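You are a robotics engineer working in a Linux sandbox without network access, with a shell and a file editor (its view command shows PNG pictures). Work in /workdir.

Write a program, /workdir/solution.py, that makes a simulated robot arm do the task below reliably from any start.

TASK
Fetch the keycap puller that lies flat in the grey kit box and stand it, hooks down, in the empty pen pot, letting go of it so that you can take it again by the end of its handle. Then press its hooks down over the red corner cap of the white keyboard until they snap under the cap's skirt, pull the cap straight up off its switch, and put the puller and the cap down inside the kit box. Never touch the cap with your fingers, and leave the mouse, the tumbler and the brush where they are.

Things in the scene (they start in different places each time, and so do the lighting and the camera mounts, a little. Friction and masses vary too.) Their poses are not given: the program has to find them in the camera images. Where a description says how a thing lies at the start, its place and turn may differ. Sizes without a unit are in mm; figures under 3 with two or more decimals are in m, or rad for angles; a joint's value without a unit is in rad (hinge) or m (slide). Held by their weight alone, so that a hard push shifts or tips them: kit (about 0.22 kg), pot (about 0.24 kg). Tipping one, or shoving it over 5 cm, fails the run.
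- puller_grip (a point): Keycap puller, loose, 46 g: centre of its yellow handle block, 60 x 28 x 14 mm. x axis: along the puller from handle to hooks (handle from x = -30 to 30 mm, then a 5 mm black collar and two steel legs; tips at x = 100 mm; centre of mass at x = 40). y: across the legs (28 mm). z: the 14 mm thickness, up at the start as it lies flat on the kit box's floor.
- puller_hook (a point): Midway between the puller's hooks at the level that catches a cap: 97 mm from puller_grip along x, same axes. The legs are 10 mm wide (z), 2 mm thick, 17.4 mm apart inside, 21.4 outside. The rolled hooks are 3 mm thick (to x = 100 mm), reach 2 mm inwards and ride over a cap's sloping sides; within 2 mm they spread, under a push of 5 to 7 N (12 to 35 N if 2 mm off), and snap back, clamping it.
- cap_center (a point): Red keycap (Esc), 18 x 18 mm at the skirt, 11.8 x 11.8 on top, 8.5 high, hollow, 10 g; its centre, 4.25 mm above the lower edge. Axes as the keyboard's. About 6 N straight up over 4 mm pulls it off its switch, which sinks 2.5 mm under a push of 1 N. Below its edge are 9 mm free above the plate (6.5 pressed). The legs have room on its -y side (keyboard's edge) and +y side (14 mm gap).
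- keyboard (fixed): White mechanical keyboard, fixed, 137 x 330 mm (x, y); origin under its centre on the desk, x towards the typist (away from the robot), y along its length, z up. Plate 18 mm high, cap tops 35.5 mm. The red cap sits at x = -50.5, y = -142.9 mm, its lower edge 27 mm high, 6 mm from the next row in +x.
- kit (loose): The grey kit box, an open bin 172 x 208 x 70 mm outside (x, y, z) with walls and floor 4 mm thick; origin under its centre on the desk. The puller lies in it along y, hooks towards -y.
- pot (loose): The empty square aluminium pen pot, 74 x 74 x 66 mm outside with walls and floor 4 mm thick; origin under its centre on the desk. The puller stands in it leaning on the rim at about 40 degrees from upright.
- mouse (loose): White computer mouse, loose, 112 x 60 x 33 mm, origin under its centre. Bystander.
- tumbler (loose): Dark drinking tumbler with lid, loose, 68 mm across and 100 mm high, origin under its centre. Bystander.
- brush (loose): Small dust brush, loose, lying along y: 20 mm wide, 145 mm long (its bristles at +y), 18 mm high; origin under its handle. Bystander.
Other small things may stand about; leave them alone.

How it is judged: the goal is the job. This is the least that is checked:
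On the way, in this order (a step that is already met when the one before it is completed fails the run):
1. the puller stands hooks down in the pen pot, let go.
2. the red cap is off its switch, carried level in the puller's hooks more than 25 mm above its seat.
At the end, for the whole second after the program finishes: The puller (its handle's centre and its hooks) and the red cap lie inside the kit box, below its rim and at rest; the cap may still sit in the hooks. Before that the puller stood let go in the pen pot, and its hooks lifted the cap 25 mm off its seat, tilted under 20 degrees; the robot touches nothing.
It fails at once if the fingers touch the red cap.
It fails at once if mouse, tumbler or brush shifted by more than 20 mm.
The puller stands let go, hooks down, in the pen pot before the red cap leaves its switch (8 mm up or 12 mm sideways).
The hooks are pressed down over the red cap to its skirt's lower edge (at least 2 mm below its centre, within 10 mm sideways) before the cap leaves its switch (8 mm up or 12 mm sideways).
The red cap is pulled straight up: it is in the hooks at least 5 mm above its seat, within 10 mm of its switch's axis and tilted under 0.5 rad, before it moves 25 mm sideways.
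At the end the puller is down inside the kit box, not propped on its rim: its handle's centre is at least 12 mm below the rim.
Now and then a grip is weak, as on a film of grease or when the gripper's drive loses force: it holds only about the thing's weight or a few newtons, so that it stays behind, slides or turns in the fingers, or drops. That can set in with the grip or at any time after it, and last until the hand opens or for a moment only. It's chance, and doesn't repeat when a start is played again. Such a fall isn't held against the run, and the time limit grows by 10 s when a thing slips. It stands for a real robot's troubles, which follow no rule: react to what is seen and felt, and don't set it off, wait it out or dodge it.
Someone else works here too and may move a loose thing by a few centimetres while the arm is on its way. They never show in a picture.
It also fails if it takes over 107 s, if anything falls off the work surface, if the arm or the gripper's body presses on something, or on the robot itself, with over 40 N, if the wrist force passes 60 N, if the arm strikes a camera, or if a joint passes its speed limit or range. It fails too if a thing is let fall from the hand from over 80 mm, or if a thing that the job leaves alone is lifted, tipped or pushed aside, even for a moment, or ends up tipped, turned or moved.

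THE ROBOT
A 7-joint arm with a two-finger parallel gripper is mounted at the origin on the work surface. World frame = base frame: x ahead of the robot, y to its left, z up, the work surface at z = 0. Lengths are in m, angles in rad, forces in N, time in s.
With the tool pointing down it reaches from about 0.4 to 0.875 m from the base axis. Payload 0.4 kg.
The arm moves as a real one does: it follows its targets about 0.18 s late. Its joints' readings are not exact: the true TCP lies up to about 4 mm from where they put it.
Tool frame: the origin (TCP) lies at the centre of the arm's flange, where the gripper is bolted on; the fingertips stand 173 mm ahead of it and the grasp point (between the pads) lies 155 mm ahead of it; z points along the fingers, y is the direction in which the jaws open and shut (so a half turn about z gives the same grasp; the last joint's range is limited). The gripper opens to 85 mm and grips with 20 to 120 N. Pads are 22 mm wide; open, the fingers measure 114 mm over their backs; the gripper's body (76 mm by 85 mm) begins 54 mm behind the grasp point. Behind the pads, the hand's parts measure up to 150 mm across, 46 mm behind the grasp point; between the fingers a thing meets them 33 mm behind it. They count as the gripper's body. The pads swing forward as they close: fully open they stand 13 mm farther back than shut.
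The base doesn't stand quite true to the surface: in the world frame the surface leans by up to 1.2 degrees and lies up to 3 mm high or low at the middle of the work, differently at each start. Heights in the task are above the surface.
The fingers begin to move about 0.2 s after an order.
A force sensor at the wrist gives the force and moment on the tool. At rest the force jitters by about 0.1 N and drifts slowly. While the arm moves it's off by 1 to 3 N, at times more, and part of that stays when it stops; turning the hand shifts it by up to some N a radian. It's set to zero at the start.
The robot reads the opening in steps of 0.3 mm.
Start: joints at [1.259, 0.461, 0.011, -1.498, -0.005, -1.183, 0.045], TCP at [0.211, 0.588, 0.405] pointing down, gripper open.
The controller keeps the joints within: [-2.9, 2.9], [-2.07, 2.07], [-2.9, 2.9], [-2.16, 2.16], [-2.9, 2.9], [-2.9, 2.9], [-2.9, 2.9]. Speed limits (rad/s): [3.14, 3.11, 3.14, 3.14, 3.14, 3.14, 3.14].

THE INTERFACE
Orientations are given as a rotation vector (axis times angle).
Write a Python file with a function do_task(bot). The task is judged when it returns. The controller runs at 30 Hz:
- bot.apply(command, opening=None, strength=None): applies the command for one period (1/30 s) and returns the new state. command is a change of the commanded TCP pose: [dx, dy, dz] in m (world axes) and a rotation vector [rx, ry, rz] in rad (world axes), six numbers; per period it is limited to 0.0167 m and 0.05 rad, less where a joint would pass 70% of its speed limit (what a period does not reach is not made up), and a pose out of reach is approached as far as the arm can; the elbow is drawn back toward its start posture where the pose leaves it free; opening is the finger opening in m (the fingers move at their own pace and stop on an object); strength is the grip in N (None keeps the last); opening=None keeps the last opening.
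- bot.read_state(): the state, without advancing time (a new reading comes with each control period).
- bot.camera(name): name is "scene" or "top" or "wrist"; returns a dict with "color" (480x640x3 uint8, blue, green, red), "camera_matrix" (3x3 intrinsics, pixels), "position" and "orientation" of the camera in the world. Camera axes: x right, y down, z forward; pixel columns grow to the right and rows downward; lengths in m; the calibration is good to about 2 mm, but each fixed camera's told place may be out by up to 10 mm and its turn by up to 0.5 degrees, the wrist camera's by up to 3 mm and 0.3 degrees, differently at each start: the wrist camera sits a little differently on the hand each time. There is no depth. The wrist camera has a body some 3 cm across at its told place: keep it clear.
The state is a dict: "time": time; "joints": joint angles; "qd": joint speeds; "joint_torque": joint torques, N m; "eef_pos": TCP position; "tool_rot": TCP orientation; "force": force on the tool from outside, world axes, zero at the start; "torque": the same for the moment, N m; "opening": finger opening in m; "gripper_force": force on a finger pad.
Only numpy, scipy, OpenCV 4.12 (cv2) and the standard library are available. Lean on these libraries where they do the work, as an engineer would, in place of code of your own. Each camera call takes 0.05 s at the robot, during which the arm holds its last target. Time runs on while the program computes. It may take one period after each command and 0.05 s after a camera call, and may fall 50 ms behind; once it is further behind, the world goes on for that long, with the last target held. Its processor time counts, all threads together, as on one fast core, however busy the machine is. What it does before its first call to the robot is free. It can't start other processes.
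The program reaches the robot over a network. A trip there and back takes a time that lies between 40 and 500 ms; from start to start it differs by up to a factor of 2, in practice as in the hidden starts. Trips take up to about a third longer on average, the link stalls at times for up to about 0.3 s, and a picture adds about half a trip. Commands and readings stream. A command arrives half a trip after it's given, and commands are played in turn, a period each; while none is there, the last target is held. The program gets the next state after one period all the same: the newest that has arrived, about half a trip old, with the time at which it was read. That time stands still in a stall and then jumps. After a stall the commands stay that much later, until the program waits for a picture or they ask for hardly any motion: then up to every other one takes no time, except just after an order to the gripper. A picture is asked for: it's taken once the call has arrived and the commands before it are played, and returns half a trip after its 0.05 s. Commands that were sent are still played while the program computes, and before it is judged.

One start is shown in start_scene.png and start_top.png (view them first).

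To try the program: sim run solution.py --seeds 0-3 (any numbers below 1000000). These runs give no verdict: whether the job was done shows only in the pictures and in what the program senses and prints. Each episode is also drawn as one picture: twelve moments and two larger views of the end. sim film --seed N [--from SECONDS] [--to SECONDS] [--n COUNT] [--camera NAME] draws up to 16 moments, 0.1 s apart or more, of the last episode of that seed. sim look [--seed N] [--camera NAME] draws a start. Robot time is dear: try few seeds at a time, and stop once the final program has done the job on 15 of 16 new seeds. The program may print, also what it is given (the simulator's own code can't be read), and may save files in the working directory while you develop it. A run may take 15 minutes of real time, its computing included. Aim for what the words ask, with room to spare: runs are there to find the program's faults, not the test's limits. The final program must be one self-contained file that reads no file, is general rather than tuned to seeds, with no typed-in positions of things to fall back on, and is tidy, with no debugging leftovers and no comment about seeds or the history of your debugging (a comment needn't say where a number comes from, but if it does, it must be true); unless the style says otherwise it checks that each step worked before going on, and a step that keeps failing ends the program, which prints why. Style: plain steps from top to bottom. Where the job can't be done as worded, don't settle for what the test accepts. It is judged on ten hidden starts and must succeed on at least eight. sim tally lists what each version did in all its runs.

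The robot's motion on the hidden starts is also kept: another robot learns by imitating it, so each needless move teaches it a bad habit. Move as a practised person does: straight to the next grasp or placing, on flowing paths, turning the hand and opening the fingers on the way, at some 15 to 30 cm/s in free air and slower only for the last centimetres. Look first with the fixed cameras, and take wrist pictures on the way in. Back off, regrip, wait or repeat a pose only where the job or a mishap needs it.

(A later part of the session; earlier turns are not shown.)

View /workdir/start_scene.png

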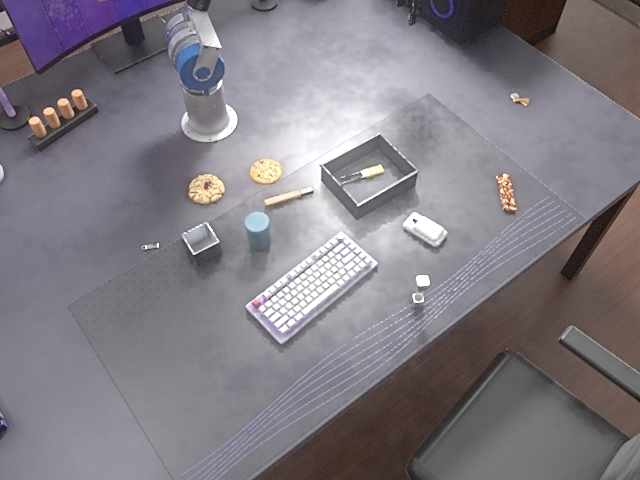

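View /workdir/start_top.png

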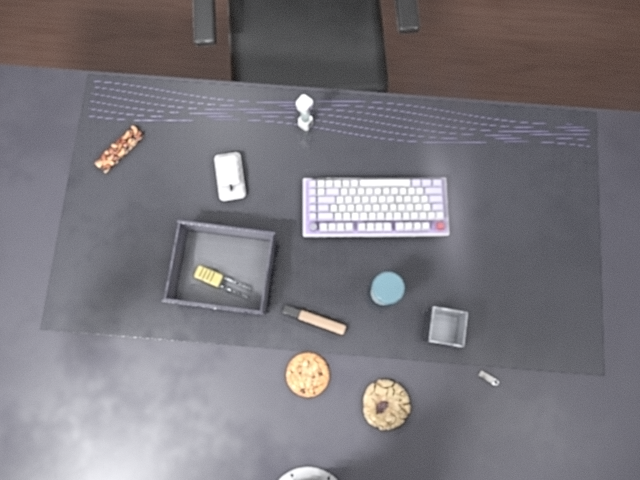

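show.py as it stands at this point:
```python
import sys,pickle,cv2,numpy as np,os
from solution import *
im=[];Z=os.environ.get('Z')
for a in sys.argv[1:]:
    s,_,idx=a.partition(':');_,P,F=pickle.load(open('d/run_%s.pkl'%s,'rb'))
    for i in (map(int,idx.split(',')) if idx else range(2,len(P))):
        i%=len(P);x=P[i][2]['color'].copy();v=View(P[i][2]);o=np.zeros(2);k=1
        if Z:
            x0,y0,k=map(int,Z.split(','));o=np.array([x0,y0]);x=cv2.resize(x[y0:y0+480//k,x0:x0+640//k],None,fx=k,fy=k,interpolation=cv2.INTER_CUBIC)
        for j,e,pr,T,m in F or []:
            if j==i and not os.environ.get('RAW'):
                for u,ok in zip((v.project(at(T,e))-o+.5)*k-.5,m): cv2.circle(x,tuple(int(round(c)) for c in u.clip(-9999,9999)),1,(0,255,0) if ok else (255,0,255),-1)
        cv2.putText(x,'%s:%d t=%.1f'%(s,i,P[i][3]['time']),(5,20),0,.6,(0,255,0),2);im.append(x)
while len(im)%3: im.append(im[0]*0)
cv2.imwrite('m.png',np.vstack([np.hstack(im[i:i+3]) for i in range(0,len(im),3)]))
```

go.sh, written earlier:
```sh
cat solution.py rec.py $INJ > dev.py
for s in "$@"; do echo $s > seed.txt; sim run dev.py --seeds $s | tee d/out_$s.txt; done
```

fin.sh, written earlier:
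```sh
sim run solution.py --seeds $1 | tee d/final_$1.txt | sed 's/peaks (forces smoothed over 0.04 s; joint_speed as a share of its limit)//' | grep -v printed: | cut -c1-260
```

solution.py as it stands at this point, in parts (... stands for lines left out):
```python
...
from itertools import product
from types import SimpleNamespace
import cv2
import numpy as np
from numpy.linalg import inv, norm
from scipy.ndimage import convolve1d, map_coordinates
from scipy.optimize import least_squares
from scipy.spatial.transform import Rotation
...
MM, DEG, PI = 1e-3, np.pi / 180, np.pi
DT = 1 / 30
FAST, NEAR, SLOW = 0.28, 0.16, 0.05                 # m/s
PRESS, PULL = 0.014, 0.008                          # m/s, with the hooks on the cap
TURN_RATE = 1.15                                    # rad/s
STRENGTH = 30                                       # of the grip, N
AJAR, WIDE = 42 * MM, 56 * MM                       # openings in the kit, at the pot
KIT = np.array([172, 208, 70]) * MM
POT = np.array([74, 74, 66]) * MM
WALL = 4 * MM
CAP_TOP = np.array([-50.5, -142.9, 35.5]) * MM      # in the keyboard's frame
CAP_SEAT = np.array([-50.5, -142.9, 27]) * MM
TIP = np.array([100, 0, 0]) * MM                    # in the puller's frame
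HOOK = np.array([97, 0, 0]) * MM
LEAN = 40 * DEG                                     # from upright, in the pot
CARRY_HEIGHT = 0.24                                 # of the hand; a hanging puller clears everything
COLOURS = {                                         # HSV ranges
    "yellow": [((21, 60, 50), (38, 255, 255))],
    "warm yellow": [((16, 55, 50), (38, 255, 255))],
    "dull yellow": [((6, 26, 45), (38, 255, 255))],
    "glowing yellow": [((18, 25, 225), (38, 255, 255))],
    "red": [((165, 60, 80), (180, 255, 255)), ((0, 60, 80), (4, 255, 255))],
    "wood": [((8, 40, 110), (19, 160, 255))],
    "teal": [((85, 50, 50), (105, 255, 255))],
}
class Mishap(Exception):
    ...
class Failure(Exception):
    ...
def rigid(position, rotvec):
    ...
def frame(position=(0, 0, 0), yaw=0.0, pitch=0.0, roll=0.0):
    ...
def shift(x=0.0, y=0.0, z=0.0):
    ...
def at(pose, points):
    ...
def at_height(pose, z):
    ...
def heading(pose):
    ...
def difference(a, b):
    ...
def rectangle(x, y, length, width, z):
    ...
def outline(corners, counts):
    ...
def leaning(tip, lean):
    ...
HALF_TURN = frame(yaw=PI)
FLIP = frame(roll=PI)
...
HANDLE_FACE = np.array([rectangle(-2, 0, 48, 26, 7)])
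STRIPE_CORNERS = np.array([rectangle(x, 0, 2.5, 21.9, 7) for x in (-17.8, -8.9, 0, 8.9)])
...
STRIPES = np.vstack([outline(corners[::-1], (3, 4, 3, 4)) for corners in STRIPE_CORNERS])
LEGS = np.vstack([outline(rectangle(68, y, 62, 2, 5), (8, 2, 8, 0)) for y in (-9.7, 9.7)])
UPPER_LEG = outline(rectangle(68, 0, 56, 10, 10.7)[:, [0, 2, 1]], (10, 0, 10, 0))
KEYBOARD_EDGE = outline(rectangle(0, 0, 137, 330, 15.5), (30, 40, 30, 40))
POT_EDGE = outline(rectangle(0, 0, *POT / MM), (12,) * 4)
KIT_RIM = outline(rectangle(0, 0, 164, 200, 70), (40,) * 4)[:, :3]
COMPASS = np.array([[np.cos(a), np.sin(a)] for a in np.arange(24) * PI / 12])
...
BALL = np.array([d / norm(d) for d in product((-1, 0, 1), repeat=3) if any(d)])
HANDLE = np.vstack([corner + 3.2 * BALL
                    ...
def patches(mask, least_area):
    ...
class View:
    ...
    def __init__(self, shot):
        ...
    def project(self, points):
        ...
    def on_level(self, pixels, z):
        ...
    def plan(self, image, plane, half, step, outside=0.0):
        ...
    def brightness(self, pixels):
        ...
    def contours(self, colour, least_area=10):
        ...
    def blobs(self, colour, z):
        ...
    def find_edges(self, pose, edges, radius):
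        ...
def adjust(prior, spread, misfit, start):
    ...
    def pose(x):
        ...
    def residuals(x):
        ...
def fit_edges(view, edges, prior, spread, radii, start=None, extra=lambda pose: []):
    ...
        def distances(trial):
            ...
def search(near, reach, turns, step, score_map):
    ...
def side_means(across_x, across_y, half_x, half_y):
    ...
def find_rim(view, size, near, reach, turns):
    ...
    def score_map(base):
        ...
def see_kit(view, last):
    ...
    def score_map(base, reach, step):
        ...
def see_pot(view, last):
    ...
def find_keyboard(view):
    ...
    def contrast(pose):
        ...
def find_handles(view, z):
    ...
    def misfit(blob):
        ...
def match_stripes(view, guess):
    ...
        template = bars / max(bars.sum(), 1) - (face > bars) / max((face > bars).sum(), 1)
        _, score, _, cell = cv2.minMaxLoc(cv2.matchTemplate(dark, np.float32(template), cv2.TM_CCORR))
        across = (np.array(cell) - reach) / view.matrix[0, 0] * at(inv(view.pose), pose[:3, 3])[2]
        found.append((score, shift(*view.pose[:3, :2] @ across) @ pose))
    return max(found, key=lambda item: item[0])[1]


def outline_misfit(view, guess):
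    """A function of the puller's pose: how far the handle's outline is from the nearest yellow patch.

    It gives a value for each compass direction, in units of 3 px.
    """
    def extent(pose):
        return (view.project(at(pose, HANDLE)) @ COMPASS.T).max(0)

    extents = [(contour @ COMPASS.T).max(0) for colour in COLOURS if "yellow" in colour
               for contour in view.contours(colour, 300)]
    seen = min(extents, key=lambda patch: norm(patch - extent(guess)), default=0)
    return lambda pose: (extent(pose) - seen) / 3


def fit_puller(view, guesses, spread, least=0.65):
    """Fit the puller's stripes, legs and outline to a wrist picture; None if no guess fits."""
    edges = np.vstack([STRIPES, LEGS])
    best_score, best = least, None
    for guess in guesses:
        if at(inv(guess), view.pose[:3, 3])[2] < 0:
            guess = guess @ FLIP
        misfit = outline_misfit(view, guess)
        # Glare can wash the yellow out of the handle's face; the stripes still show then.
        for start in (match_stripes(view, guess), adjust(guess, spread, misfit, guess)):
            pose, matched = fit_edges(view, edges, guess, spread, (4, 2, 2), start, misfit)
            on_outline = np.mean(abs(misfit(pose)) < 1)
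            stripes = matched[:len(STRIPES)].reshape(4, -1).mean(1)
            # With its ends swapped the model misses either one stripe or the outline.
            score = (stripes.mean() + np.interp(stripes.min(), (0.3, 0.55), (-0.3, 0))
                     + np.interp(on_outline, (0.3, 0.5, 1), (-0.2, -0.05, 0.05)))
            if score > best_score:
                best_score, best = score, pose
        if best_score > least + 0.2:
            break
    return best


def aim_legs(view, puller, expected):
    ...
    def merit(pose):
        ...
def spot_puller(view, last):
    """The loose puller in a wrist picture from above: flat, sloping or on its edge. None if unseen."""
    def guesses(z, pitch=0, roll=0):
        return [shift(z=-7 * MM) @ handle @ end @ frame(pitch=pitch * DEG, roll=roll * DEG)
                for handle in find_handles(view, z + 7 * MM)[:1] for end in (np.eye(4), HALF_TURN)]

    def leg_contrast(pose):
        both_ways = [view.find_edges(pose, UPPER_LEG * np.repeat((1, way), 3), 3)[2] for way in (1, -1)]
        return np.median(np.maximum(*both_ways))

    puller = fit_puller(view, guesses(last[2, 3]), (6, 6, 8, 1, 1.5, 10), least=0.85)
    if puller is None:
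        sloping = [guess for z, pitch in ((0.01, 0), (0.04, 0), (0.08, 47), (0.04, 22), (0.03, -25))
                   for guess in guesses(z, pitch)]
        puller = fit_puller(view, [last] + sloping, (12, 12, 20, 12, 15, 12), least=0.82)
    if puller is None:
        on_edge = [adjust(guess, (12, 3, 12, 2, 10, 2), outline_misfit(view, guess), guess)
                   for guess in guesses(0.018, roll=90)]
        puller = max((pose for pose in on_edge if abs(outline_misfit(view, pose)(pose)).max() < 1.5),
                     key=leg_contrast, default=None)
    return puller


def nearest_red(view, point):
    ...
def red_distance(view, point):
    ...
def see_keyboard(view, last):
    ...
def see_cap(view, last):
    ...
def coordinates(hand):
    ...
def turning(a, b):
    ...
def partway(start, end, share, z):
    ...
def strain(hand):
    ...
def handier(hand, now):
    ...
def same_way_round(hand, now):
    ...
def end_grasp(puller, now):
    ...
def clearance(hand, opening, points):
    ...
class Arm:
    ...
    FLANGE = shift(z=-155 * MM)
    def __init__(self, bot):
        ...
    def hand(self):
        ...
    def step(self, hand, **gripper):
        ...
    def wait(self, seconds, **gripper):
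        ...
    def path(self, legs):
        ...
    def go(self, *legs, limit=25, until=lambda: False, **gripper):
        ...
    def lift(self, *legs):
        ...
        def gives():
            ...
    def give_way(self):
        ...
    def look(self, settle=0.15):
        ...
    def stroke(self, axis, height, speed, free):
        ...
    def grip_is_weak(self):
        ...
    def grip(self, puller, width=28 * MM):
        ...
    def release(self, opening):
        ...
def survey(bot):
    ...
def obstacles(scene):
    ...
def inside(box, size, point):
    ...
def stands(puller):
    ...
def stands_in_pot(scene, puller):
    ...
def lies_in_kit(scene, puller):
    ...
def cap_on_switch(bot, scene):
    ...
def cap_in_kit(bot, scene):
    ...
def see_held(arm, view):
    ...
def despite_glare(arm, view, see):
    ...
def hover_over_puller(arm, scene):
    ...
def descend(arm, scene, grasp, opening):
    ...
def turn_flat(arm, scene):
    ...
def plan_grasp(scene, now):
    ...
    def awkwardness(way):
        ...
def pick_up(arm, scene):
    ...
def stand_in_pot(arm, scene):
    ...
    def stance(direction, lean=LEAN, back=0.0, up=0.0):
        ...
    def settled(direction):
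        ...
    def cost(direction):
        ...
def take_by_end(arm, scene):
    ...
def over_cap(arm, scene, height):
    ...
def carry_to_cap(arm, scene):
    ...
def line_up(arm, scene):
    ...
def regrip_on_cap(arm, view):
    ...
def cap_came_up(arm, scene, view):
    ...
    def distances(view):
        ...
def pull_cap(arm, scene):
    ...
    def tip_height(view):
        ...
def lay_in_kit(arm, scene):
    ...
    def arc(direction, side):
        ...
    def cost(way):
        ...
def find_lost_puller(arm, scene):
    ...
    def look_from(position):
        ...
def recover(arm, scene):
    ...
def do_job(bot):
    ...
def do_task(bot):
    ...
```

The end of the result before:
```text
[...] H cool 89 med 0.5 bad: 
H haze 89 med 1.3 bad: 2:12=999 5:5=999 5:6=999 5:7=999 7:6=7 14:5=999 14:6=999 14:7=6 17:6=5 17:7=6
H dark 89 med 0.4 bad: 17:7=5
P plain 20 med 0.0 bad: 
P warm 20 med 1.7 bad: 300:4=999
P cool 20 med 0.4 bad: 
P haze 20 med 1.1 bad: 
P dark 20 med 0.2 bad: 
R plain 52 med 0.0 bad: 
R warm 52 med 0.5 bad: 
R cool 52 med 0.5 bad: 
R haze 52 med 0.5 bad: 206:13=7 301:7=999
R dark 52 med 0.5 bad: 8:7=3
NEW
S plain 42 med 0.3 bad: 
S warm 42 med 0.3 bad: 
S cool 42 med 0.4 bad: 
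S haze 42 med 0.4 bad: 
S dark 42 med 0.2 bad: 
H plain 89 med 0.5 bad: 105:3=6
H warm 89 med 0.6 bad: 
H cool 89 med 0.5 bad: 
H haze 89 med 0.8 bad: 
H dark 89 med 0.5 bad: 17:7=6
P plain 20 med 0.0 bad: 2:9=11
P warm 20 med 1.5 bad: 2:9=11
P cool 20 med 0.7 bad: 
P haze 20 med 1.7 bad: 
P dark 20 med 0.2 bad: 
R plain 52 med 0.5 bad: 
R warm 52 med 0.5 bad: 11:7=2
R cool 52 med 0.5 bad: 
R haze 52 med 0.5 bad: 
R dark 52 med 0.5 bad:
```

```bash
cd /workdir && cat > t30.py <<'E'
import pickle,numpy as np,sys
from solution import *
sys.path.insert(0,'d'); import v22
from types import SimpleNamespace as N
np.set_printoptions(suppress=True,precision=1)
E=np.vstack([STRIPES,LEGS]);L=lambda s:pickle.load(open(f'd/run_{s}.pkl','rb'))
def f(T): return 'None' if T is None else '%s %s tip %s'%(T[:3,3]*1e3,np.degrees(Rotation.from_matrix(T[:3,:3]).as_euler('ZYX')),at(T,TIP)*1e3)
ims=[]
def draw(v,*ps):
    x=cv2.resize(v.bgr[170:410,170:490],None,fx=2,fy=2,interpolation=cv2.INTER_CUBIC)
    for p,c in zip(ps,((0,255,0),(255,0,255))):
        if p is not None:
            for u in (v.project(at(p,E[:,:3]))-(170,170)+.5)*2-.5: cv2.circle(x,tuple(int(round(a)) for a in u),1,c,-1)
    ims.append(x)
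_,P,F=L(300);v=View(P[5][2]);st=P[5][3];v.hand=rigid(st['eef_pos'],st['tool_rot'])@shift(z=.155)
p=[x for x in F if x[0]==4][0][3];h4=rigid(P[4][3]['eef_pos'],P[4][3]['tool_rot'])
a=N(held=inv(end_grasp(p,h4))@p);print('300:5',see_held(a,v),at(a.held,TIP)*1e3);draw(v,v.hand@a.held@FLIP)
_,P,F=L(301);x=[x for x in F if x[0]==6][0];v=View(P[5][2]);p=fit_puller(v,[x[2]],(8,8,8,8,5,8),.72);print('301:5',f(p),'\n  ref',f(x[3]));draw(v,p)
k=[x for x in F if x[0]==7 and len(x[1])==len(KEYBOARD_EDGE)][0][3];v=View(P[8][2]);k2=see_cap(v,k);print('301:8',red_distance(v,at(k2,CAP_SEAT)))
_,P,F=L(2);x=[x for x in F if x[0]==9][0];v=View(P[9][2]);p=fit_puller(v,[x[2]],(8,8,8,8,5,8),.72);print('2:9',f(p),'\n  old',f(x[3]),'\n  prior',f(x[2]));draw(v,p,x[3])
_,P,F=L(206);x=[x for x in F if x[0]==10][0]
print('empty pot',[f(fit_puller(View(P[i][2]),[x[2]],(8,8,8,8,5,8),.72)) for i in (4,5)])
n=0
for s in '0 2 4 5 6 7 8 10 11 12 13 14 15 16 17 105 300 301'.split():
    _,P,F=L(s);x=[x for x in F if len(x[1])==len(E)][0]
    n+=fit_puller(View(P[x[0]][2]),[x[3]@HALF_TURN],(12,12,20,12,15,12),.82) is not None
print('reversed accepted',n)
for s in ('0','e0','e1','2','6'):
    _,P,F=L(s)
    for i,q in enumerate(P):
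        if q[0]=='wrist' and q[3]['opening']>.033 and i>2 and not any(x[0]==i and len(x[1])==len(E) for x in F):
            last=frame((.5,0,.011));print(s,i,f(spot_puller(View(q[2]),last))[:52],'| old',f(v22.spot_puller(v22.View(q[2]),last))[:52])
cv2.imwrite('m.png',np.hstack(ims))
E
python3 t30.py; python3 - <<'E'
import sys;sys.path.insert(0,'/workdir/d');import os;os.chdir('/workdir');sys.path.insert(0,'.')
import pickle,glob,v22
from solution import *
shot=pickle.load(open('d/run_17.pkl','rb'))[1][0][2]
for name,g in (('plain',1),('warm',np.array([.97,.96,1.04]))):
  out=[]
  for f in sorted(glob.glob('d/looks/top_*.png')):
    im=cv2.imread(f);r=v22.find_handles(v22.View(dict(shot,color=im)),.018)[0]
    h=find_handles(View(dict(shot,color=np.uint8(np.clip(im*g,0,255)))),.018)
    out.append(round(norm((h[0]-r)[:3,3])*1e3) if h else None)
  print(name,out)
E
```

View /workdir/m.png

```text
300:5 0.0021806885144139447 [  9.8   0.9 115.6]
301:5 [ 506.7 -315.7   75.5] [77.  46.5 -1.1] tip [ 522.2 -248.5    3. ] 
  ref [ 507.  -315.9   79.2] [79.5 47.3  1.3] tip [ 519.3 -249.3    5.7]
301:8 0.9960863803937003
2:9 [ 614.9 -364.8   79. ] [76.  50.  -2.5] tip [ 630.4 -302.5    2.4] 
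  old [ 614.5 -364.    78.5] [79.8 44.7  2.8] tip [ 627.2 -294.1    8.1] 
  prior [ 615.1 -363.    74.1] [79.1 46.  -0. ] tip [ 628.2 -294.7    2.2]
empty pot ['None', 'None']
reversed accepted 3
0 5 [ 739.3 -213.6   21.5] [90.8 -0.2 88.7] tip [ 738.   | old [ 739.3 -213.6   21.5] [90.8 -0.2 88.7] tip [ 738.  
0 6 [ 739.4 -216.6   16.5] [91.2  0.4 89.8] tip [ 737.3  | old [ 739.3 -216.1   22.3] [89.8 -0.7 90.9] tip [ 739.6 
0 7 [533.4 254.9  20.2] [167.8  -0.6  89.9] tip [435.7 2 | old [532.3 253.6  22.3] [168.   -0.8  89.8] tip [434.5 2
0 9 [533.2 256.   20. ] [167.3  -0.7  89. ] tip [435.6 2 | old [532.  254.5  22.4] [167.1  -1.   89.9] tip [434.6 2
0 10 [533.2 255.8  17.9] [167.8  -0.2  89. ] tip [435.5 2 | old [532.1 254.3  22. ] [167.   -1.1  90.6] tip [434.6 2
0 11 [533.3 255.8  19.9] [167.6  -0.6  89.3] tip [435.7 2 | old [532.1 254.4  22. ] [167.2  -0.9  89.8] tip [434.6 2
plain [0, 0, 0, 0, 0, 0, 0, 0, 0, 0, 0, 0, 0, 5, 0, 0, 0, 0, 0, 0, 0, 0, 0, 0, 0, 0, 0, 0, 0, 0, 0, 0, 0, 0, 0, 0, 0, 0, 0, 0]
warm [6, 4, 2, 0, 0, 2, 0, 2, 3, 2, 4, 4, 1, 2, 3, 0, 6, 4, 2, 7, 3, 1, 3, 1, 3, 1, 4, 5, 4, 1, 1, 7, 1, 2, 4, 5, 1, 8, 6, 0]
Traceback (most recent call last):
  File "/workdir/t30.py", line 31, in <module>
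    if q[0]=='wrist' and q[3]['opening']>.033 and i>2 and not any(x[0]==i and len(x[1])==len(E) for x in F):
                                                                                                         ^
TypeError: 'NoneType' object is not iterable
```

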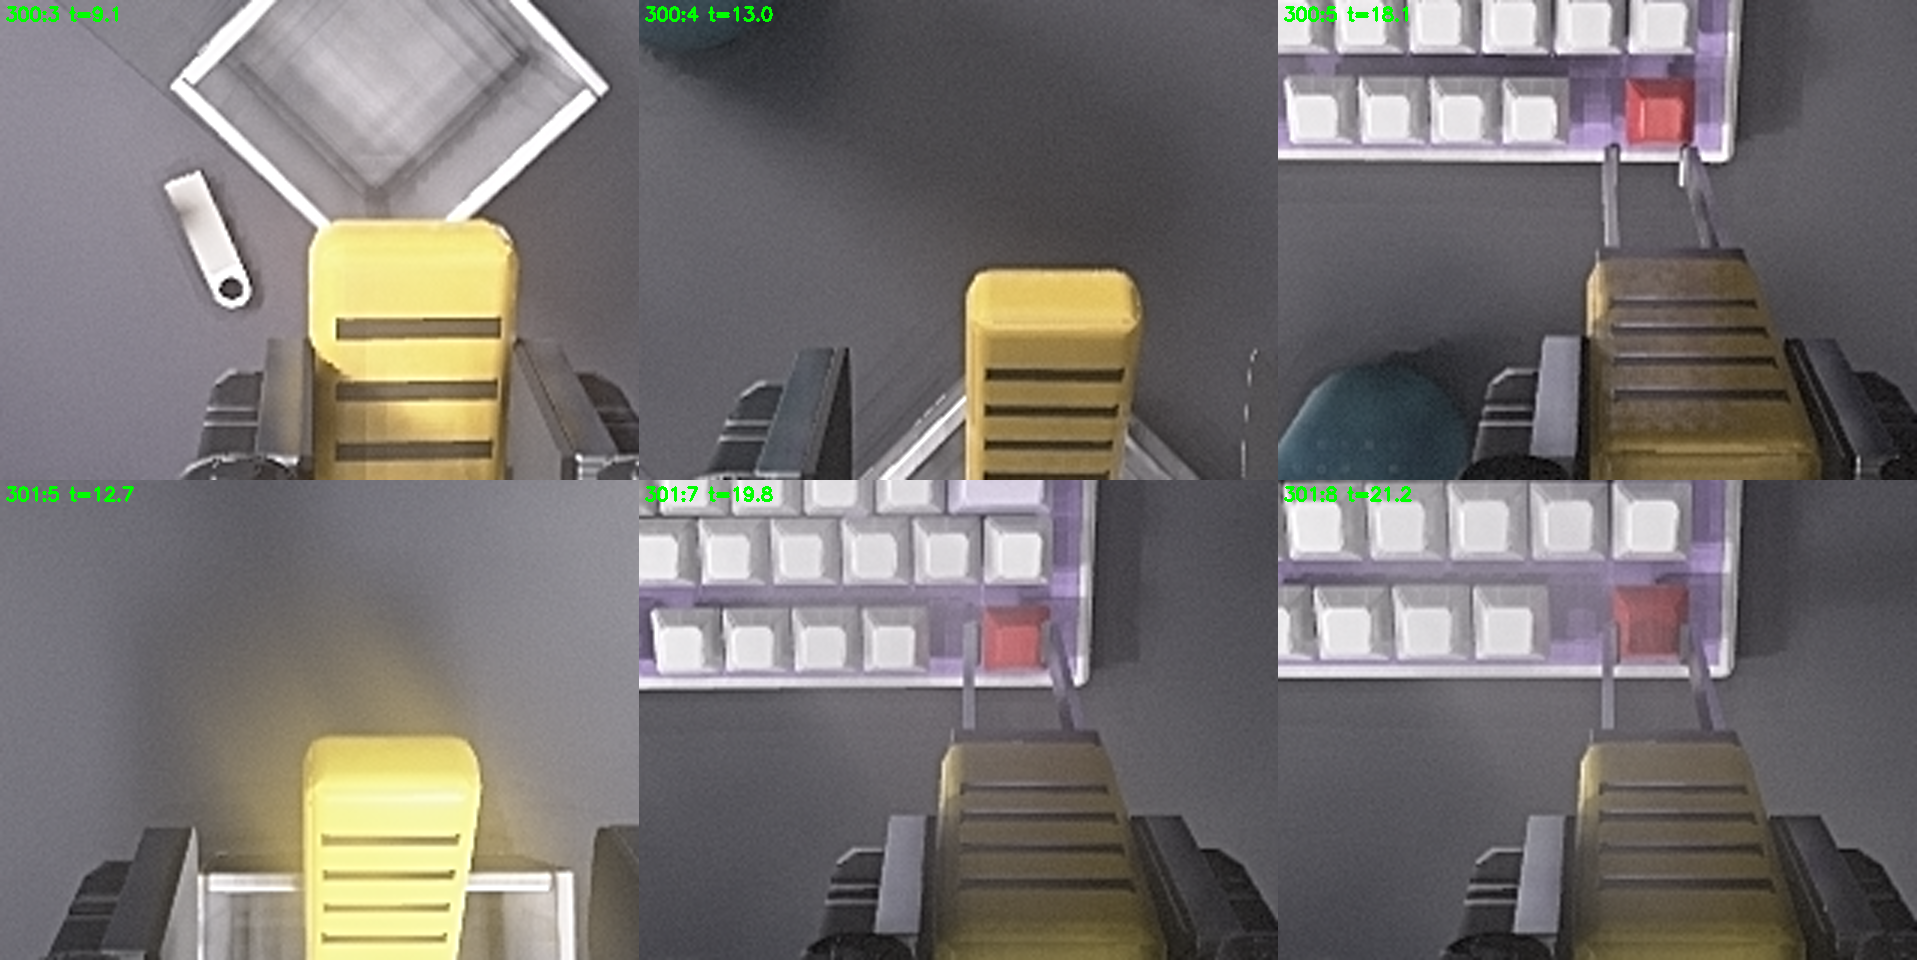

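```bash
cd /workdir && python3 - <<'E'
s=open('solution.py').read()
def rep(a,b,n=1):
    global s
    assert s.count(a)==n,(a,s.count(a))
    s=s.replace(a,b)
a=s[s.index('def outline_misfit('):s.index('def fit_puller(')]
rep(a,'''def outline_misfit(view):
    """A function of the puller's pose: how far the handle's outline is from the nearest yellow patch.

    It gives a value for each compass direction, in units of 3 px.
    """
    seen = np.array([(contour @ COMPASS.T).max(0) for colour in COLOURS if "yellow" in colour
                     for contour in view.contours(colour, 300)] or [[0]])

    def misfit(pose):
        errors = (view.project(at(pose, HANDLE)) @ COMPASS.T).max(0) - seen
        return errors[abs(errors).sum(1).argmin()] / 3

    return misfit


''')
rep('''    edges = np.vstack([STRIPES, LEGS])
''','''    edges, misfit = np.vstack([STRIPES, LEGS]), outline_misfit(view)
''')
rep('''        misfit = outline_misfit(view, guess)
''','')
rep('''        on_edge = [adjust(guess, (12, 3, 12, 2, 10, 2), outline_misfit(view, guess), guess)
                   for guess in guesses(0.018, roll=90)]
        puller = max((pose for pose in on_edge if abs(outline_misfit(view, pose)(pose)).max() < 1.5),
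''','''        misfit = outline_misfit(view)
        on_edge = [adjust(guess, (12, 3, 12, 2, 10, 2), misfit, guess) for guess in guesses(0.018, roll=90)]
        puller = max((pose for pose in on_edge if abs(misfit(pose)).max() < 1.5),
''')
rep('least=0.82)','least=0.88)')
rep('(0.3, 0.5, 1), (-0.2, -0.05, 0.05)','(0.35, 0.6, 1), (-0.2, -0.03, 0.05)')
open('solution.py','w').write(s)
E
sed -i "s/,15,12),.82)/,15,12),.88)/; s/('0','e0','e1','2','6')/('0','2','6')/" t30.py; python3 t30.py; python3 t29.py solution
```

View /workdir/m.png

```text
300:5 0.0021806885144139447 [  9.8   0.9 115.6]
301:5 [ 506.7 -315.7   75.5] [77.  46.5 -1.1] tip [ 522.2 -248.5    3. ] 
  ref [ 507.  -315.9   79.2] [79.5 47.3  1.3] tip [ 519.3 -249.3    5.7]
301:8 0.9960863803937003
2:9 [ 614.5 -364.    78.5] [79.8 44.7  2.8] tip [ 627.1 -294.1    8.1] 
  old [ 614.5 -364.    78.5] [79.8 44.7  2.8] tip [ 627.2 -294.1    8.1] 
  prior [ 615.1 -363.    74.1] [79.1 46.  -0. ] tip [ 628.2 -294.7    2.2]
empty pot ['None', 'None']
reversed accepted 1
0 5 [ 739.3 -213.6   21.5] [90.8 -0.2 88.7] tip [ 738.   | old [ 739.3 -213.6   21.5] [90.8 -0.2 88.7] tip [ 738.  
0 6 [ 739.4 -216.6   16.5] [91.2  0.4 89.8] tip [ 737.3  | old [ 739.3 -216.1   22.3] [89.8 -0.7 90.9] tip [ 739.6 
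0 7 [533.4 254.9  20.2] [167.8  -0.6  89.9] tip [435.7 2 | old [532.3 253.6  22.3] [168.   -0.8  89.8] tip [434.5 2
0 9 [533.2 256.   20. ] [167.3  -0.7  89. ] tip [435.6 2 | old [532.  254.5  22.4] [167.1  -1.   89.9] tip [434.6 2
0 10 [533.2 255.8  17.9] [167.8  -0.2  89. ] tip [435.5 2 | old [532.1 254.3  22. ] [167.   -1.1  90.6] tip [434.6 2
0 11 [532.1 254.4  22. ] [167.2  -0.9  89.8] tip [434.6 2 | old [532.1 254.4  22. ] [167.2  -0.9  89.8] tip [434.6 2
2 3 None | old None
2 15 [496.4 433.6  16.6] [-98.8  -1.2   0.1] tip [481.2 3 | old [496.4 433.6  16.6] [-98.8  -1.2   0.1] tip [481.2 3
6 13 [586.5 289.3  16. ] [-82.2   2.2  -0.3] tip [600.  1 | old [586.6 289.1  16.8] [-82.3   2.9   0.1] tip [600.  1
S plain 42 med 0.3 bad: 
S warm 42 med 0.3 bad: 
S cool 42 med 0.4 bad: 
S haze 42 med 0.3 bad: 
S dark 42 med 0.2 bad: 
H plain 89 med 0.3 bad: 
H warm 89 med 0.8 bad: 
H cool 89 med 0.6 bad: 
H haze 89 med 0.8 bad: 
H dark 89 med 0.5 bad: 17:7=6
P plain 20 med 0.3 bad: 
P warm 20 med 1.5 bad: 
P cool 20 med 1.0 bad: 
P haze 20 med 1.3 bad: 
P dark 20 med 0.2 bad: 
R plain 52 med 0.5 bad: 
R warm 52 med 0.5 bad: 11:7=2
R cool 52 med 0.5 bad: 
R haze 52 med 0.5 bad: 
R dark 52 med 0.5 bad:
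```

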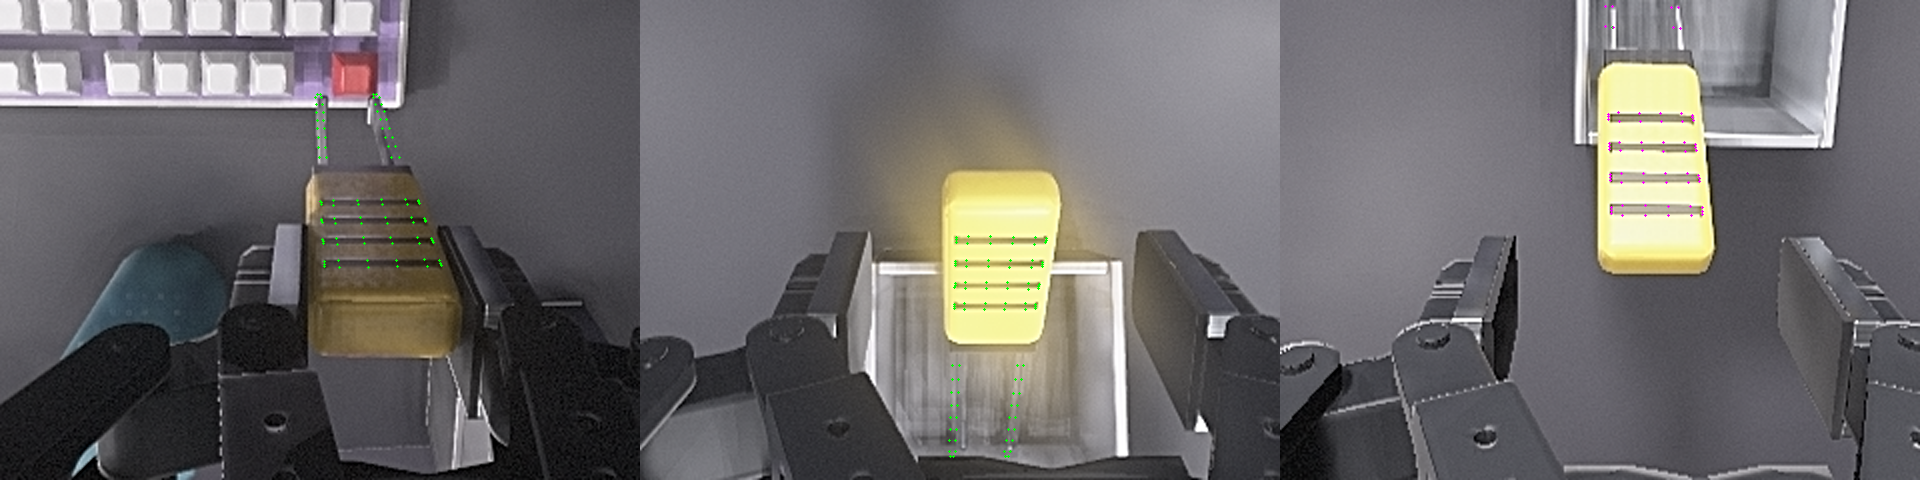

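```bash
cd /workdir && python3 - <<'E'
s=open('solution.py').read()
def rep(a,b,n=1):
    global s
    assert s.count(a)==n,(a,s.count(a))
    s=s.replace(a,b)
rep('''            stripes = matched[:len(STRIPES)].reshape(4, -1).mean(1)
            # With its ends swapped the model misses either one stripe or the outline.
            score = (stripes.mean() + np.interp(stripes.min(), (0.3, 0.55), (-0.3, 0))
''','''            stripes, legs = matched[:len(STRIPES)].reshape(4, -1).mean(1), matched[len(STRIPES):].mean()
            # With its ends swapped the model misses the legs, and either one stripe or the outline.
            score = (stripes.mean() + np.interp(stripes.min(), (0.3, 0.55), (-0.3, 0)) + 0.1 * (legs - 0.3)
''')
open('solution.py','w').write(s)
E
python3 t29.py solution | grep '=' ; python3 t30.py | head -9; awk 'length>110' solution.py; md5sum solution.py; bash fin.sh 500-503
```

```text
H dark 89 med 0.5 bad: 17:7=6
R warm 52 med 0.5 bad: 11:7=2
300:5 0.0020434371376450615 [  9.6   0.8 115.6]
301:5 [ 506.7 -315.7   75.5] [77.  46.5 -1.1] tip [ 522.2 -248.5    3. ] 
  ref [ 507.  -315.9   79.2] [79.5 47.3  1.3] tip [ 519.3 -249.3    5.7]
301:8 0.9960863803937003
2:9 [ 614.5 -364.    78.5] [79.8 44.7  2.8] tip [ 627.1 -294.1    8.1] 
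  old [ 614.5 -364.    78.5] [79.8 44.7  2.8] tip [ 627.2 -294.1    8.1] 
  prior [ 615.1 -363.    74.1] [79.1 46.  -0. ] tip [ 628.2 -294.7    2.2]
empty pot ['None', 'None']
reversed accepted 0
2ec89d9d86d327f35b8a230ac70563b2  solution.py
seed 500: ran (32.26 s, 0.79 s of it while the program computed)
  : {'wrist_N': 17.02, 'joint_speed': 0.4}; upsets: ['pot was moved 22 mm at 8.2 s']
    Done: the puller and the red cap lie in the kit box.
seed 501: ran (33.88 s, 0.83 s of it while the program computed)
  : {'wrist_N': 16.07, 'joint_speed': 0.46}
    Done: the puller and the red cap lie in the kit box.
seed 502: ran (34.35 s, 0.75 s of it while the program computed)
  : {'wrist_N': 7.75, 'joint_speed': 0.43}; upsets: ['pot was moved 20 mm at 8.3 s']
    The grip is weak: gripping again.
    Done: the puller and the red cap lie in the kit box.
seed 503: ran (31.79 s, 0.72 s of it while the program computed)
  : {'wrist_N': 6.07, 'joint_speed': 0.53}
    Done: the puller and the red cap lie in the kit box.
seed 500 drawn, picture: /workdir/pics/film_80_500.png
seed 501 drawn, picture: /workdir/pics/film_80_501.png
seed 502 drawn, picture: /workdir/pics/film_80_502.png
seed 503 drawn, picture: /workdir/pics/film_80_503.png
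4 run
```

```bash
cd /workdir && bash fin.sh 504-507; sim tally | tail -1
```

```text
seed 504: ran (32.38 s, 0.71 s of it while the program computed)
  : {'wrist_N': 5.1, 'joint_speed': 0.48}
    Done: the puller and the red cap lie in the kit box.
seed 505: ran (34.93 s, 0.82 s of it while the program computed)
  : {'wrist_N': 6.23, 'joint_speed': 0.45}
    Done: the puller and the red cap lie in the kit box.
seed 506: ran (20.49 s, 0.31 s of it while the program computed)
  : {'wrist_N': 1.8, 'joint_speed': 0.24}; upsets: ['pot was moved 34 mm at 8.2 s']
    Mishap: the pot is not where it was seen.
    Mishap: the pot is not where it was seen.
    Mishap: the pot is not where it was seen.
    Mishap: the pot is not where it was seen.
    Mishap: the pot is not where it was seen.
    Mishap: the pot is not where it was seen.
    Giving up: too many mishaps.
seed 507: ran (34.03 s, 7.97 s of it while the program computed)
  : {'wrist_N': 1.5, 'joint_speed': 0.23}
    Mishap: the puller is not seen in the fingers.
    Mishap: the puller is not seen in the fingers.
    Mishap: the puller is not seen in the fingers.
    Mishap: the puller is not seen in the fingers.
    Mishap: the puller is not seen in the fingers.
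    Mishap: the puller is not seen in the fingers.
    Giving up: too many mishaps.
seed 504 drawn, picture: /workdir/pics/film_84_504.png
seed 505 drawn, picture: /workdir/pics/film_84_505.png
seed 506 drawn, picture: /workdir/pics/film_84_506.png
seed 507 drawn, picture: /workdir/pics/film_84_507.png
4 run
version 24, solution.py as it stands: 8 runs, on seeds 500-507; peak wrist force 17 N, highest fall 9 mm, largest shift of a thing to be left alone 0 mm
```

```bash
cd /workdir && INJ=stop.py bash go.sh 506 507 | cut -c1-150; grep '#0' d/out_506.txt; python3 show.py 506:1,2,3 507:2,3,4
```

View /workdir/m.png

```text
seed 506: ran (10.28 s, 0.33 s of it while the program computed)
  peaks (forces smoothed over 0.04 s; joint_speed as a share of its limit): {'wrist_N': 1.78, 'joint_speed': 0.24}; upsets: ['pot was moved 34 mm at 8
  printed:
      2.9 #2 puller [581.1 397.5   8.2] [-78.6   1.1  -0.1] ['1.00'] of 2
      3.0 #2 box 0.39 [561.  380.1  -2.8] [2. 0. 0.] moved [2. 0.]
      3.0 #2 box 0.41 [561.  379.1  -2.8] [1. 0. 0.] moved [ 0. -1.]
      4.4 #2 grip [580.3 401.2  20.8] [ 101.4   -1.1 -179.9]
      4.9 #2 opening 27.0
      8.9 #3 box 0.24 [ 502.5 -310.8    0. ] [30.  0.  0.] moved [-109.   29.]
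      8.9 #3 pot [ 502.5 -310.8    0. ] [30.  0.  0.] m 0.00
    Mishap: the pot is not where it was seen.
    Giving up: dev stop.
    qmin [-0.45  0.42 -0.16 -1.6  -0.04 -1.18 -1.63] qmax [ 1.26  0.84  0.07 -1.31  0.09 -0.87  0.05]
seed 506 drawn, picture: /workdir/pics/film_85_506.png
seed 507: ran (11.86 s, 1.52 s of it while the program computed)
  peaks (forces smoothed over 0.04 s; joint_speed as a share of its limit): {'wrist_N': 1.53, 'joint_speed': 0.2}
  printed:
      2.9 #2 puller [433.3 251.7   9.8] [74.1  1.9  0.1] ['1.00'] of 2
      3.0 #2 box 0.38 [448.  291.4  -1.2] [11.  0.  0.] moved [ 5. -7.]
      3.0 #2 box 0.37 [448.  291.4  -1.2] [10.5  0.   0. ] moved [0. 0.]
      4.3 #2 grip [432.4 248.2  22.4] [ 62.1   1.9 179.7]
      5.0 #2 opening 30.0
      8.3 #3 box 0.86 [ 398.5 -289.2    0. ] [-9.  0.  0.] moved [  2. -14.]
      8.3 #3 pot [ 399.2 -289.2    1.6] [-9.4 -0.  -0.1] m 0.92
      8.9 #3 puller None [] of 20
      8.9 #3 held tip [104.    0.   12.5] centre [ 4.   0.  12.5]
     10.5 #4 puller None [] of 20
     10.5 #4 held tip [104.    0.   12.5] centre [ 4.   0.  12.5]
    Mishap: the puller is not seen in the fingers.
    Giving up: dev stop.
    qmin [-0.26  0.2  -0.49 -1.95 -0.17 -1.18 -1.21] qmax [ 1.26  0.6   0.01 -1.5   0.12 -0.63  0.05]
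seed 507 drawn, picture: /workdir/pics/film_86_507.png
      0.1 #0 kbd [599.6  37.6   0. ] [-3.2 -0.   0. ] m 0.76
      0.2 #0 box 0.79 [559. 380.   0.] [0. 0. 0.] moved [-16. -16.]
      0.4 #0 box 0.92 [ 611.8 -340.1    0. ] [15.  0.  0.] moved [  12. -378.]
```

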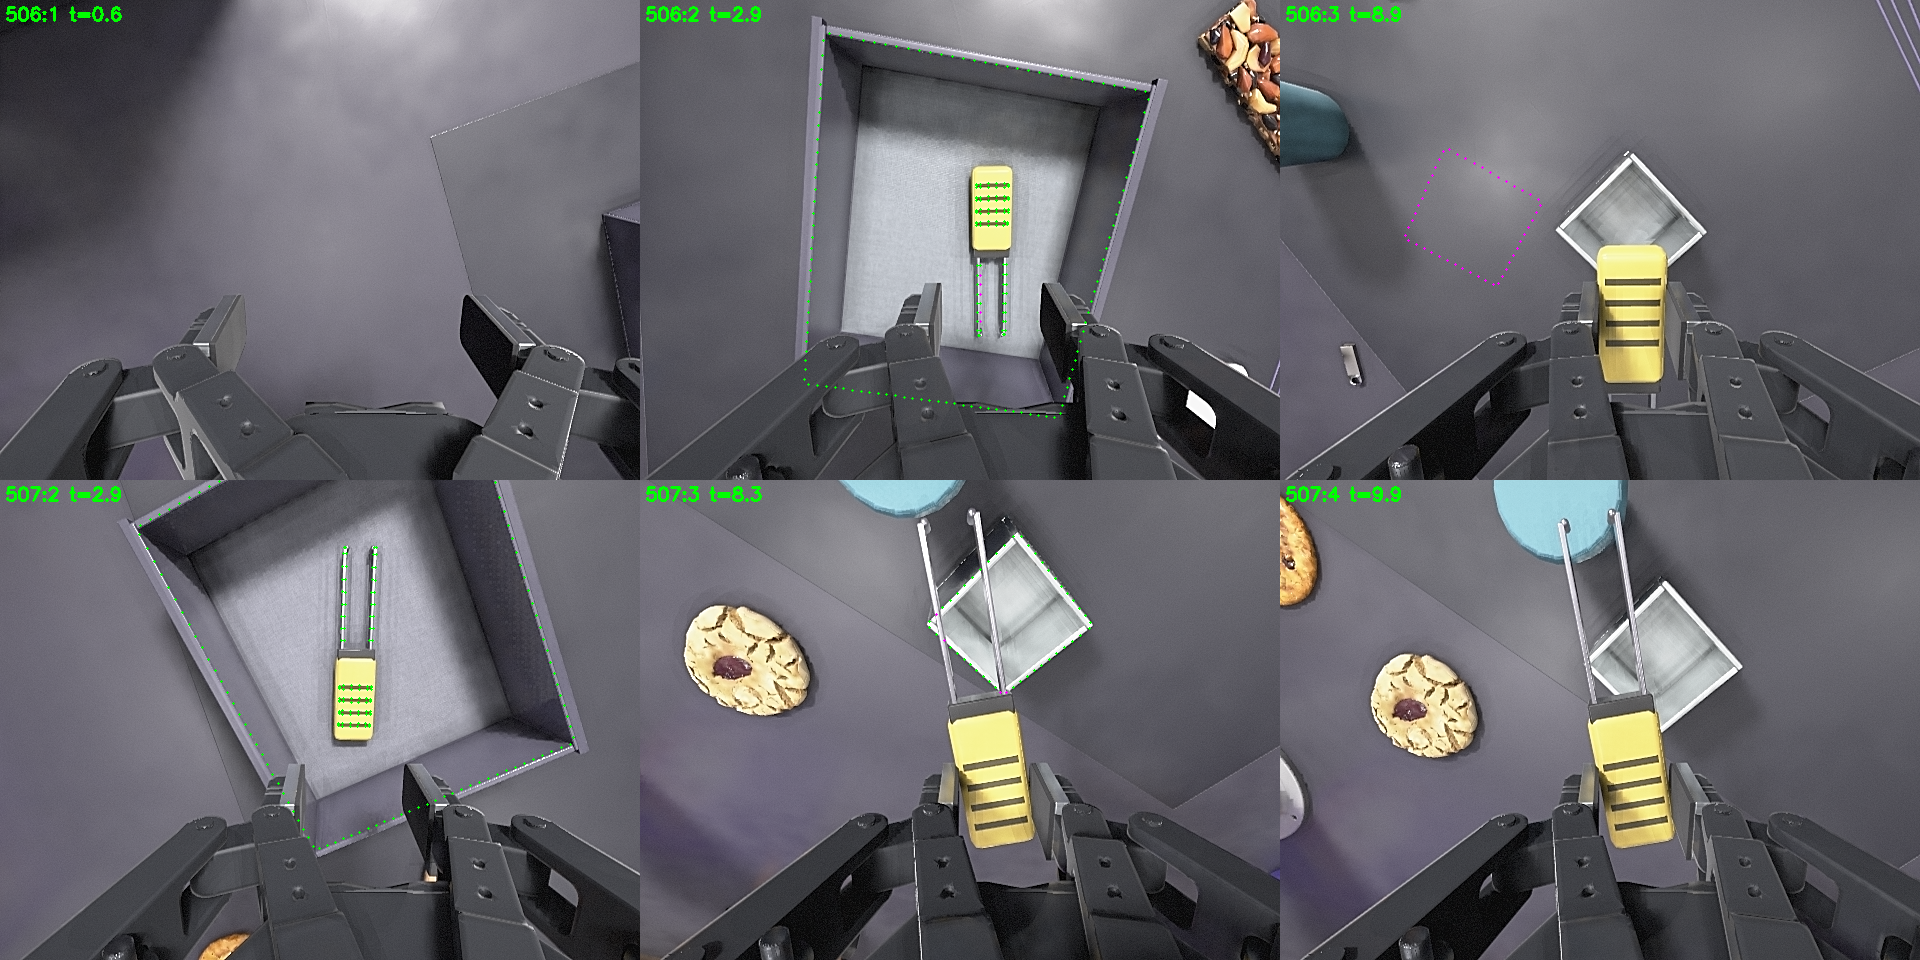

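```bash
cd /workdir && cat > t31.py <<'E'
import pickle,numpy as np,glob
from solution import *
import solution as S
from types import SimpleNamespace as N
np.set_printoptions(suppress=True,precision=1)
_,P,F=pickle.load(open('d/run_506.pkl','rb'));v=View(P[3][2])
for z in (-20,-15,-10,-5,0,5): s,p=find_rim(v,POT,frame((.6118,-.34,z*MM),15*DEG),.08,range(-30,31,3));print(z,round(s,2),p[:3,3]*1e3)
# puller-in-kit poses from the top pictures
shot=pickle.load(open('d/run_17.pkl','rb'))[1][0][2];E=np.vstack([STRIPES,LEGS]);rel=[]
for f in sorted(glob.glob('d/run_*.pkl')):
    _,P,F=pickle.load(open(f,'rb'))
    p=[x for x in F or [] if len(x[1])==len(E) and x[4][56:].mean()>.55];k=[x for x in F or [] if len(x[1])==120]
    if p and k and p[0][0]==k[0][0]: rel.append((f[6:-4],inv(k[0][3])@p[0][3]))
for f in sorted(glob.glob('d/looks/top_*.png')):
    v=View(dict(shot,color=cv2.imread(f)));h=shift(z=-7*MM)@find_handles(v,.018)[0]
    s,k=find_rim(v,KIT,shift(*h[:2,3]),.09,range(-90,90,3));r=inv(k)@h
    if norm(at(r,TIP)[:2])>norm(at(r@HALF_TURN,TIP)[:2]): r=r@HALF_TURN
    rel.append((f[-7:-4]+'(%.2f)'%s,r))
pickle.dump(rel,open('d/rel.pkl','wb'))
def room(r,along,yaw,pitch,roll,op=AJAR):
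    pivot=r@shift((along-4)*MM)@frame(yaw=yaw*DEG);h=(-4.5+.25*abs(roll)+.15*abs(pitch))*MM
    hand=pivot@frame((0,0,h),0,pitch*DEG,PI+roll*DEG)@shift(z=-17*MM)
    return min(clearance(hand@t,op+abs(yaw)/2*MM,KIT_RIM) for t in (np.eye(4),HALF_TURN))/MM
for n,r in rel:
    a=room(r,0,0,0,0)
    if a<4:
        b=max((room(r,*w),w) for w in product((0,9,-16),(0,),(0,-20,15),(0,-4,4,-8,8)))
        c=max((room(r,*w),w) for w in product((0,9,-16),(0,-12,12),(0,-20,15),(0,-4,4,-8,8)))
        print(n,r[:2,3]*1e3,'%.0f'%(heading(r)/DEG),'plain %.1f'%a,'| no yaw %.1f %s'%b,'| yaw %.1f %s'%c)
print(len(rel))
E
python3 t31.py
```

```text
-20 0.38 [ 599.7 -372.2  -20. ]
-15 0.39 [ 599.2 -370.3  -15. ]
-10 0.36 [ 599.2 -370.3  -10. ]
-5 0.26 [ 599.2 -370.3   -5. ]
0 0.24 [ 502.5 -310.7    0. ]
5 0.31 [ 596.1 -372.     5. ]
105 [-39.4 -17.3] 70 plain -7.5 | no yaw 1.9 (9, 0, 15, 8) | yaw 3.8 (9, -12, 15, 8)
14 [ 20.9 -30.6] 100 plain 1.4 | no yaw 14.0 (9, 0, 15, -8) | yaw 15.6 (9, 12, 15, -8)
16 [-39.7  39.9] -88 plain -7.9 | no yaw -0.5 (9, 0, 0, -8) | yaw -0.5 (9, 0, 0, -8)
300 [20.9 27.6] -101 plain 1.1 | no yaw 14.2 (9, 0, 15, 8) | yaw 15.7 (9, -12, 15, 8)
301 [32.1 26.4] -105 plain -7.4 | no yaw 5.3 (9, 0, 15, 8) | yaw 7.5 (9, -12, 15, 8)
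4 [-30.7 -40.9] 71 plain -6.0 | no yaw 9.1 (9, 0, 15, 8) | yaw 12.1 (9, -12, 15, 8)
506 [20.4 18.1] -80 plain 2.3 | no yaw 13.4 (-16, 0, 0, 8) | yaw 16.1 (9, 12, -20, 8)
507 [-21.6 -36.4] 64 plain 2.7 | no yaw 19.1 (9, 0, 15, 8) | yaw 21.7 (9, -12, 15, 4)
6 [-19.7  33.7] -80 plain 3.0 | no yaw 15.9 (9, 0, 15, -8) | yaw 15.9 (9, 0, 15, -8)
8 [33.6 33.2] -120 plain -6.9 | no yaw 10.3 (9, 0, 15, 8) | yaw 13.8 (9, -12, 15, 8)
9 [19.8 36.1] -89 plain 3.1 | no yaw 11.4 (0, 0, 0, 8) | yaw 11.9 (-16, -12, 15, 8)
404(0.47) [ 28. -44.] 111 plain -4.5 | no yaw 11.8 (9, 0, 15, -8) | yaw 14.7 (9, 12, 15, -8)
406(0.59) [-32.  22.] -71 plain -7.0 | no yaw 7.2 (9, 0, 15, -8) | yaw 9.8 (9, 12, 15, -8)
408(0.71) [-20.  18.] -104 plain 3.5 | no yaw 15.4 (-16, 0, 0, -8) | yaw 16.4 (9, -12, -20, -8)
410(0.65) [-32. -60.] 97 plain -7.5 | no yaw 1.0 (0, 0, 0, 8) | yaw 1.0 (0, 0, 0, 8)
411(0.69) [-22.  28.] -82 plain -0.3 | no yaw 12.1 (9, 0, 15, -8) | yaw 13.3 (9, 12, 15, -8)
412(0.55) [-30. -32.] 83 plain -7.3 | no yaw 4.3 (9, 0, 15, 8) | yaw 5.8 (9, -12, 15, 8)
414(0.73) [-44. -38.] 32 plain -2.9 | no yaw 15.3 (9, 0, 15, 0) | yaw 15.3 (9, 0, 15, 0)
419(0.47) [-28. -22.] 56 plain -0.6 | no yaw 18.5 (9, 0, 15, 8) | yaw 22.6 (9, -12, 15, 8)
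428(0.74) [ 32. -42.] 130 plain -1.7 | no yaw 16.4 (9, 0, 15, -8) | yaw 16.4 (9, 0, 15, -8)
429(0.60) [ 22. -38.] 90 plain 0.9 | no yaw 9.4 (9, 0, 15, -8) | yaw 10.1 (9, 12, 15, -8)
432(0.56) [-36.  56.] -53 plain -5.4 | no yaw 8.5 (9, 0, 15, -4) | yaw 8.5 (9, 0, 15, -4)
433(0.64) [ 40. -38.] 82 plain -7.5 | no yaw -0.2 (9, 0, 0, -8) | yaw -0.1 (0, 12, 0, -8)
437(0.50) [24. 48.] -86 plain -1.2 | no yaw 7.2 (0, 0, 0, 8) | yaw 8.3 (-16, -12, 15, 8)
439(0.63) [22. 12.] -110 plain 0.7 | no yaw 16.6 (9, 0, 15, 8) | yaw 19.5 (9, -12, 15, 8)
65
```

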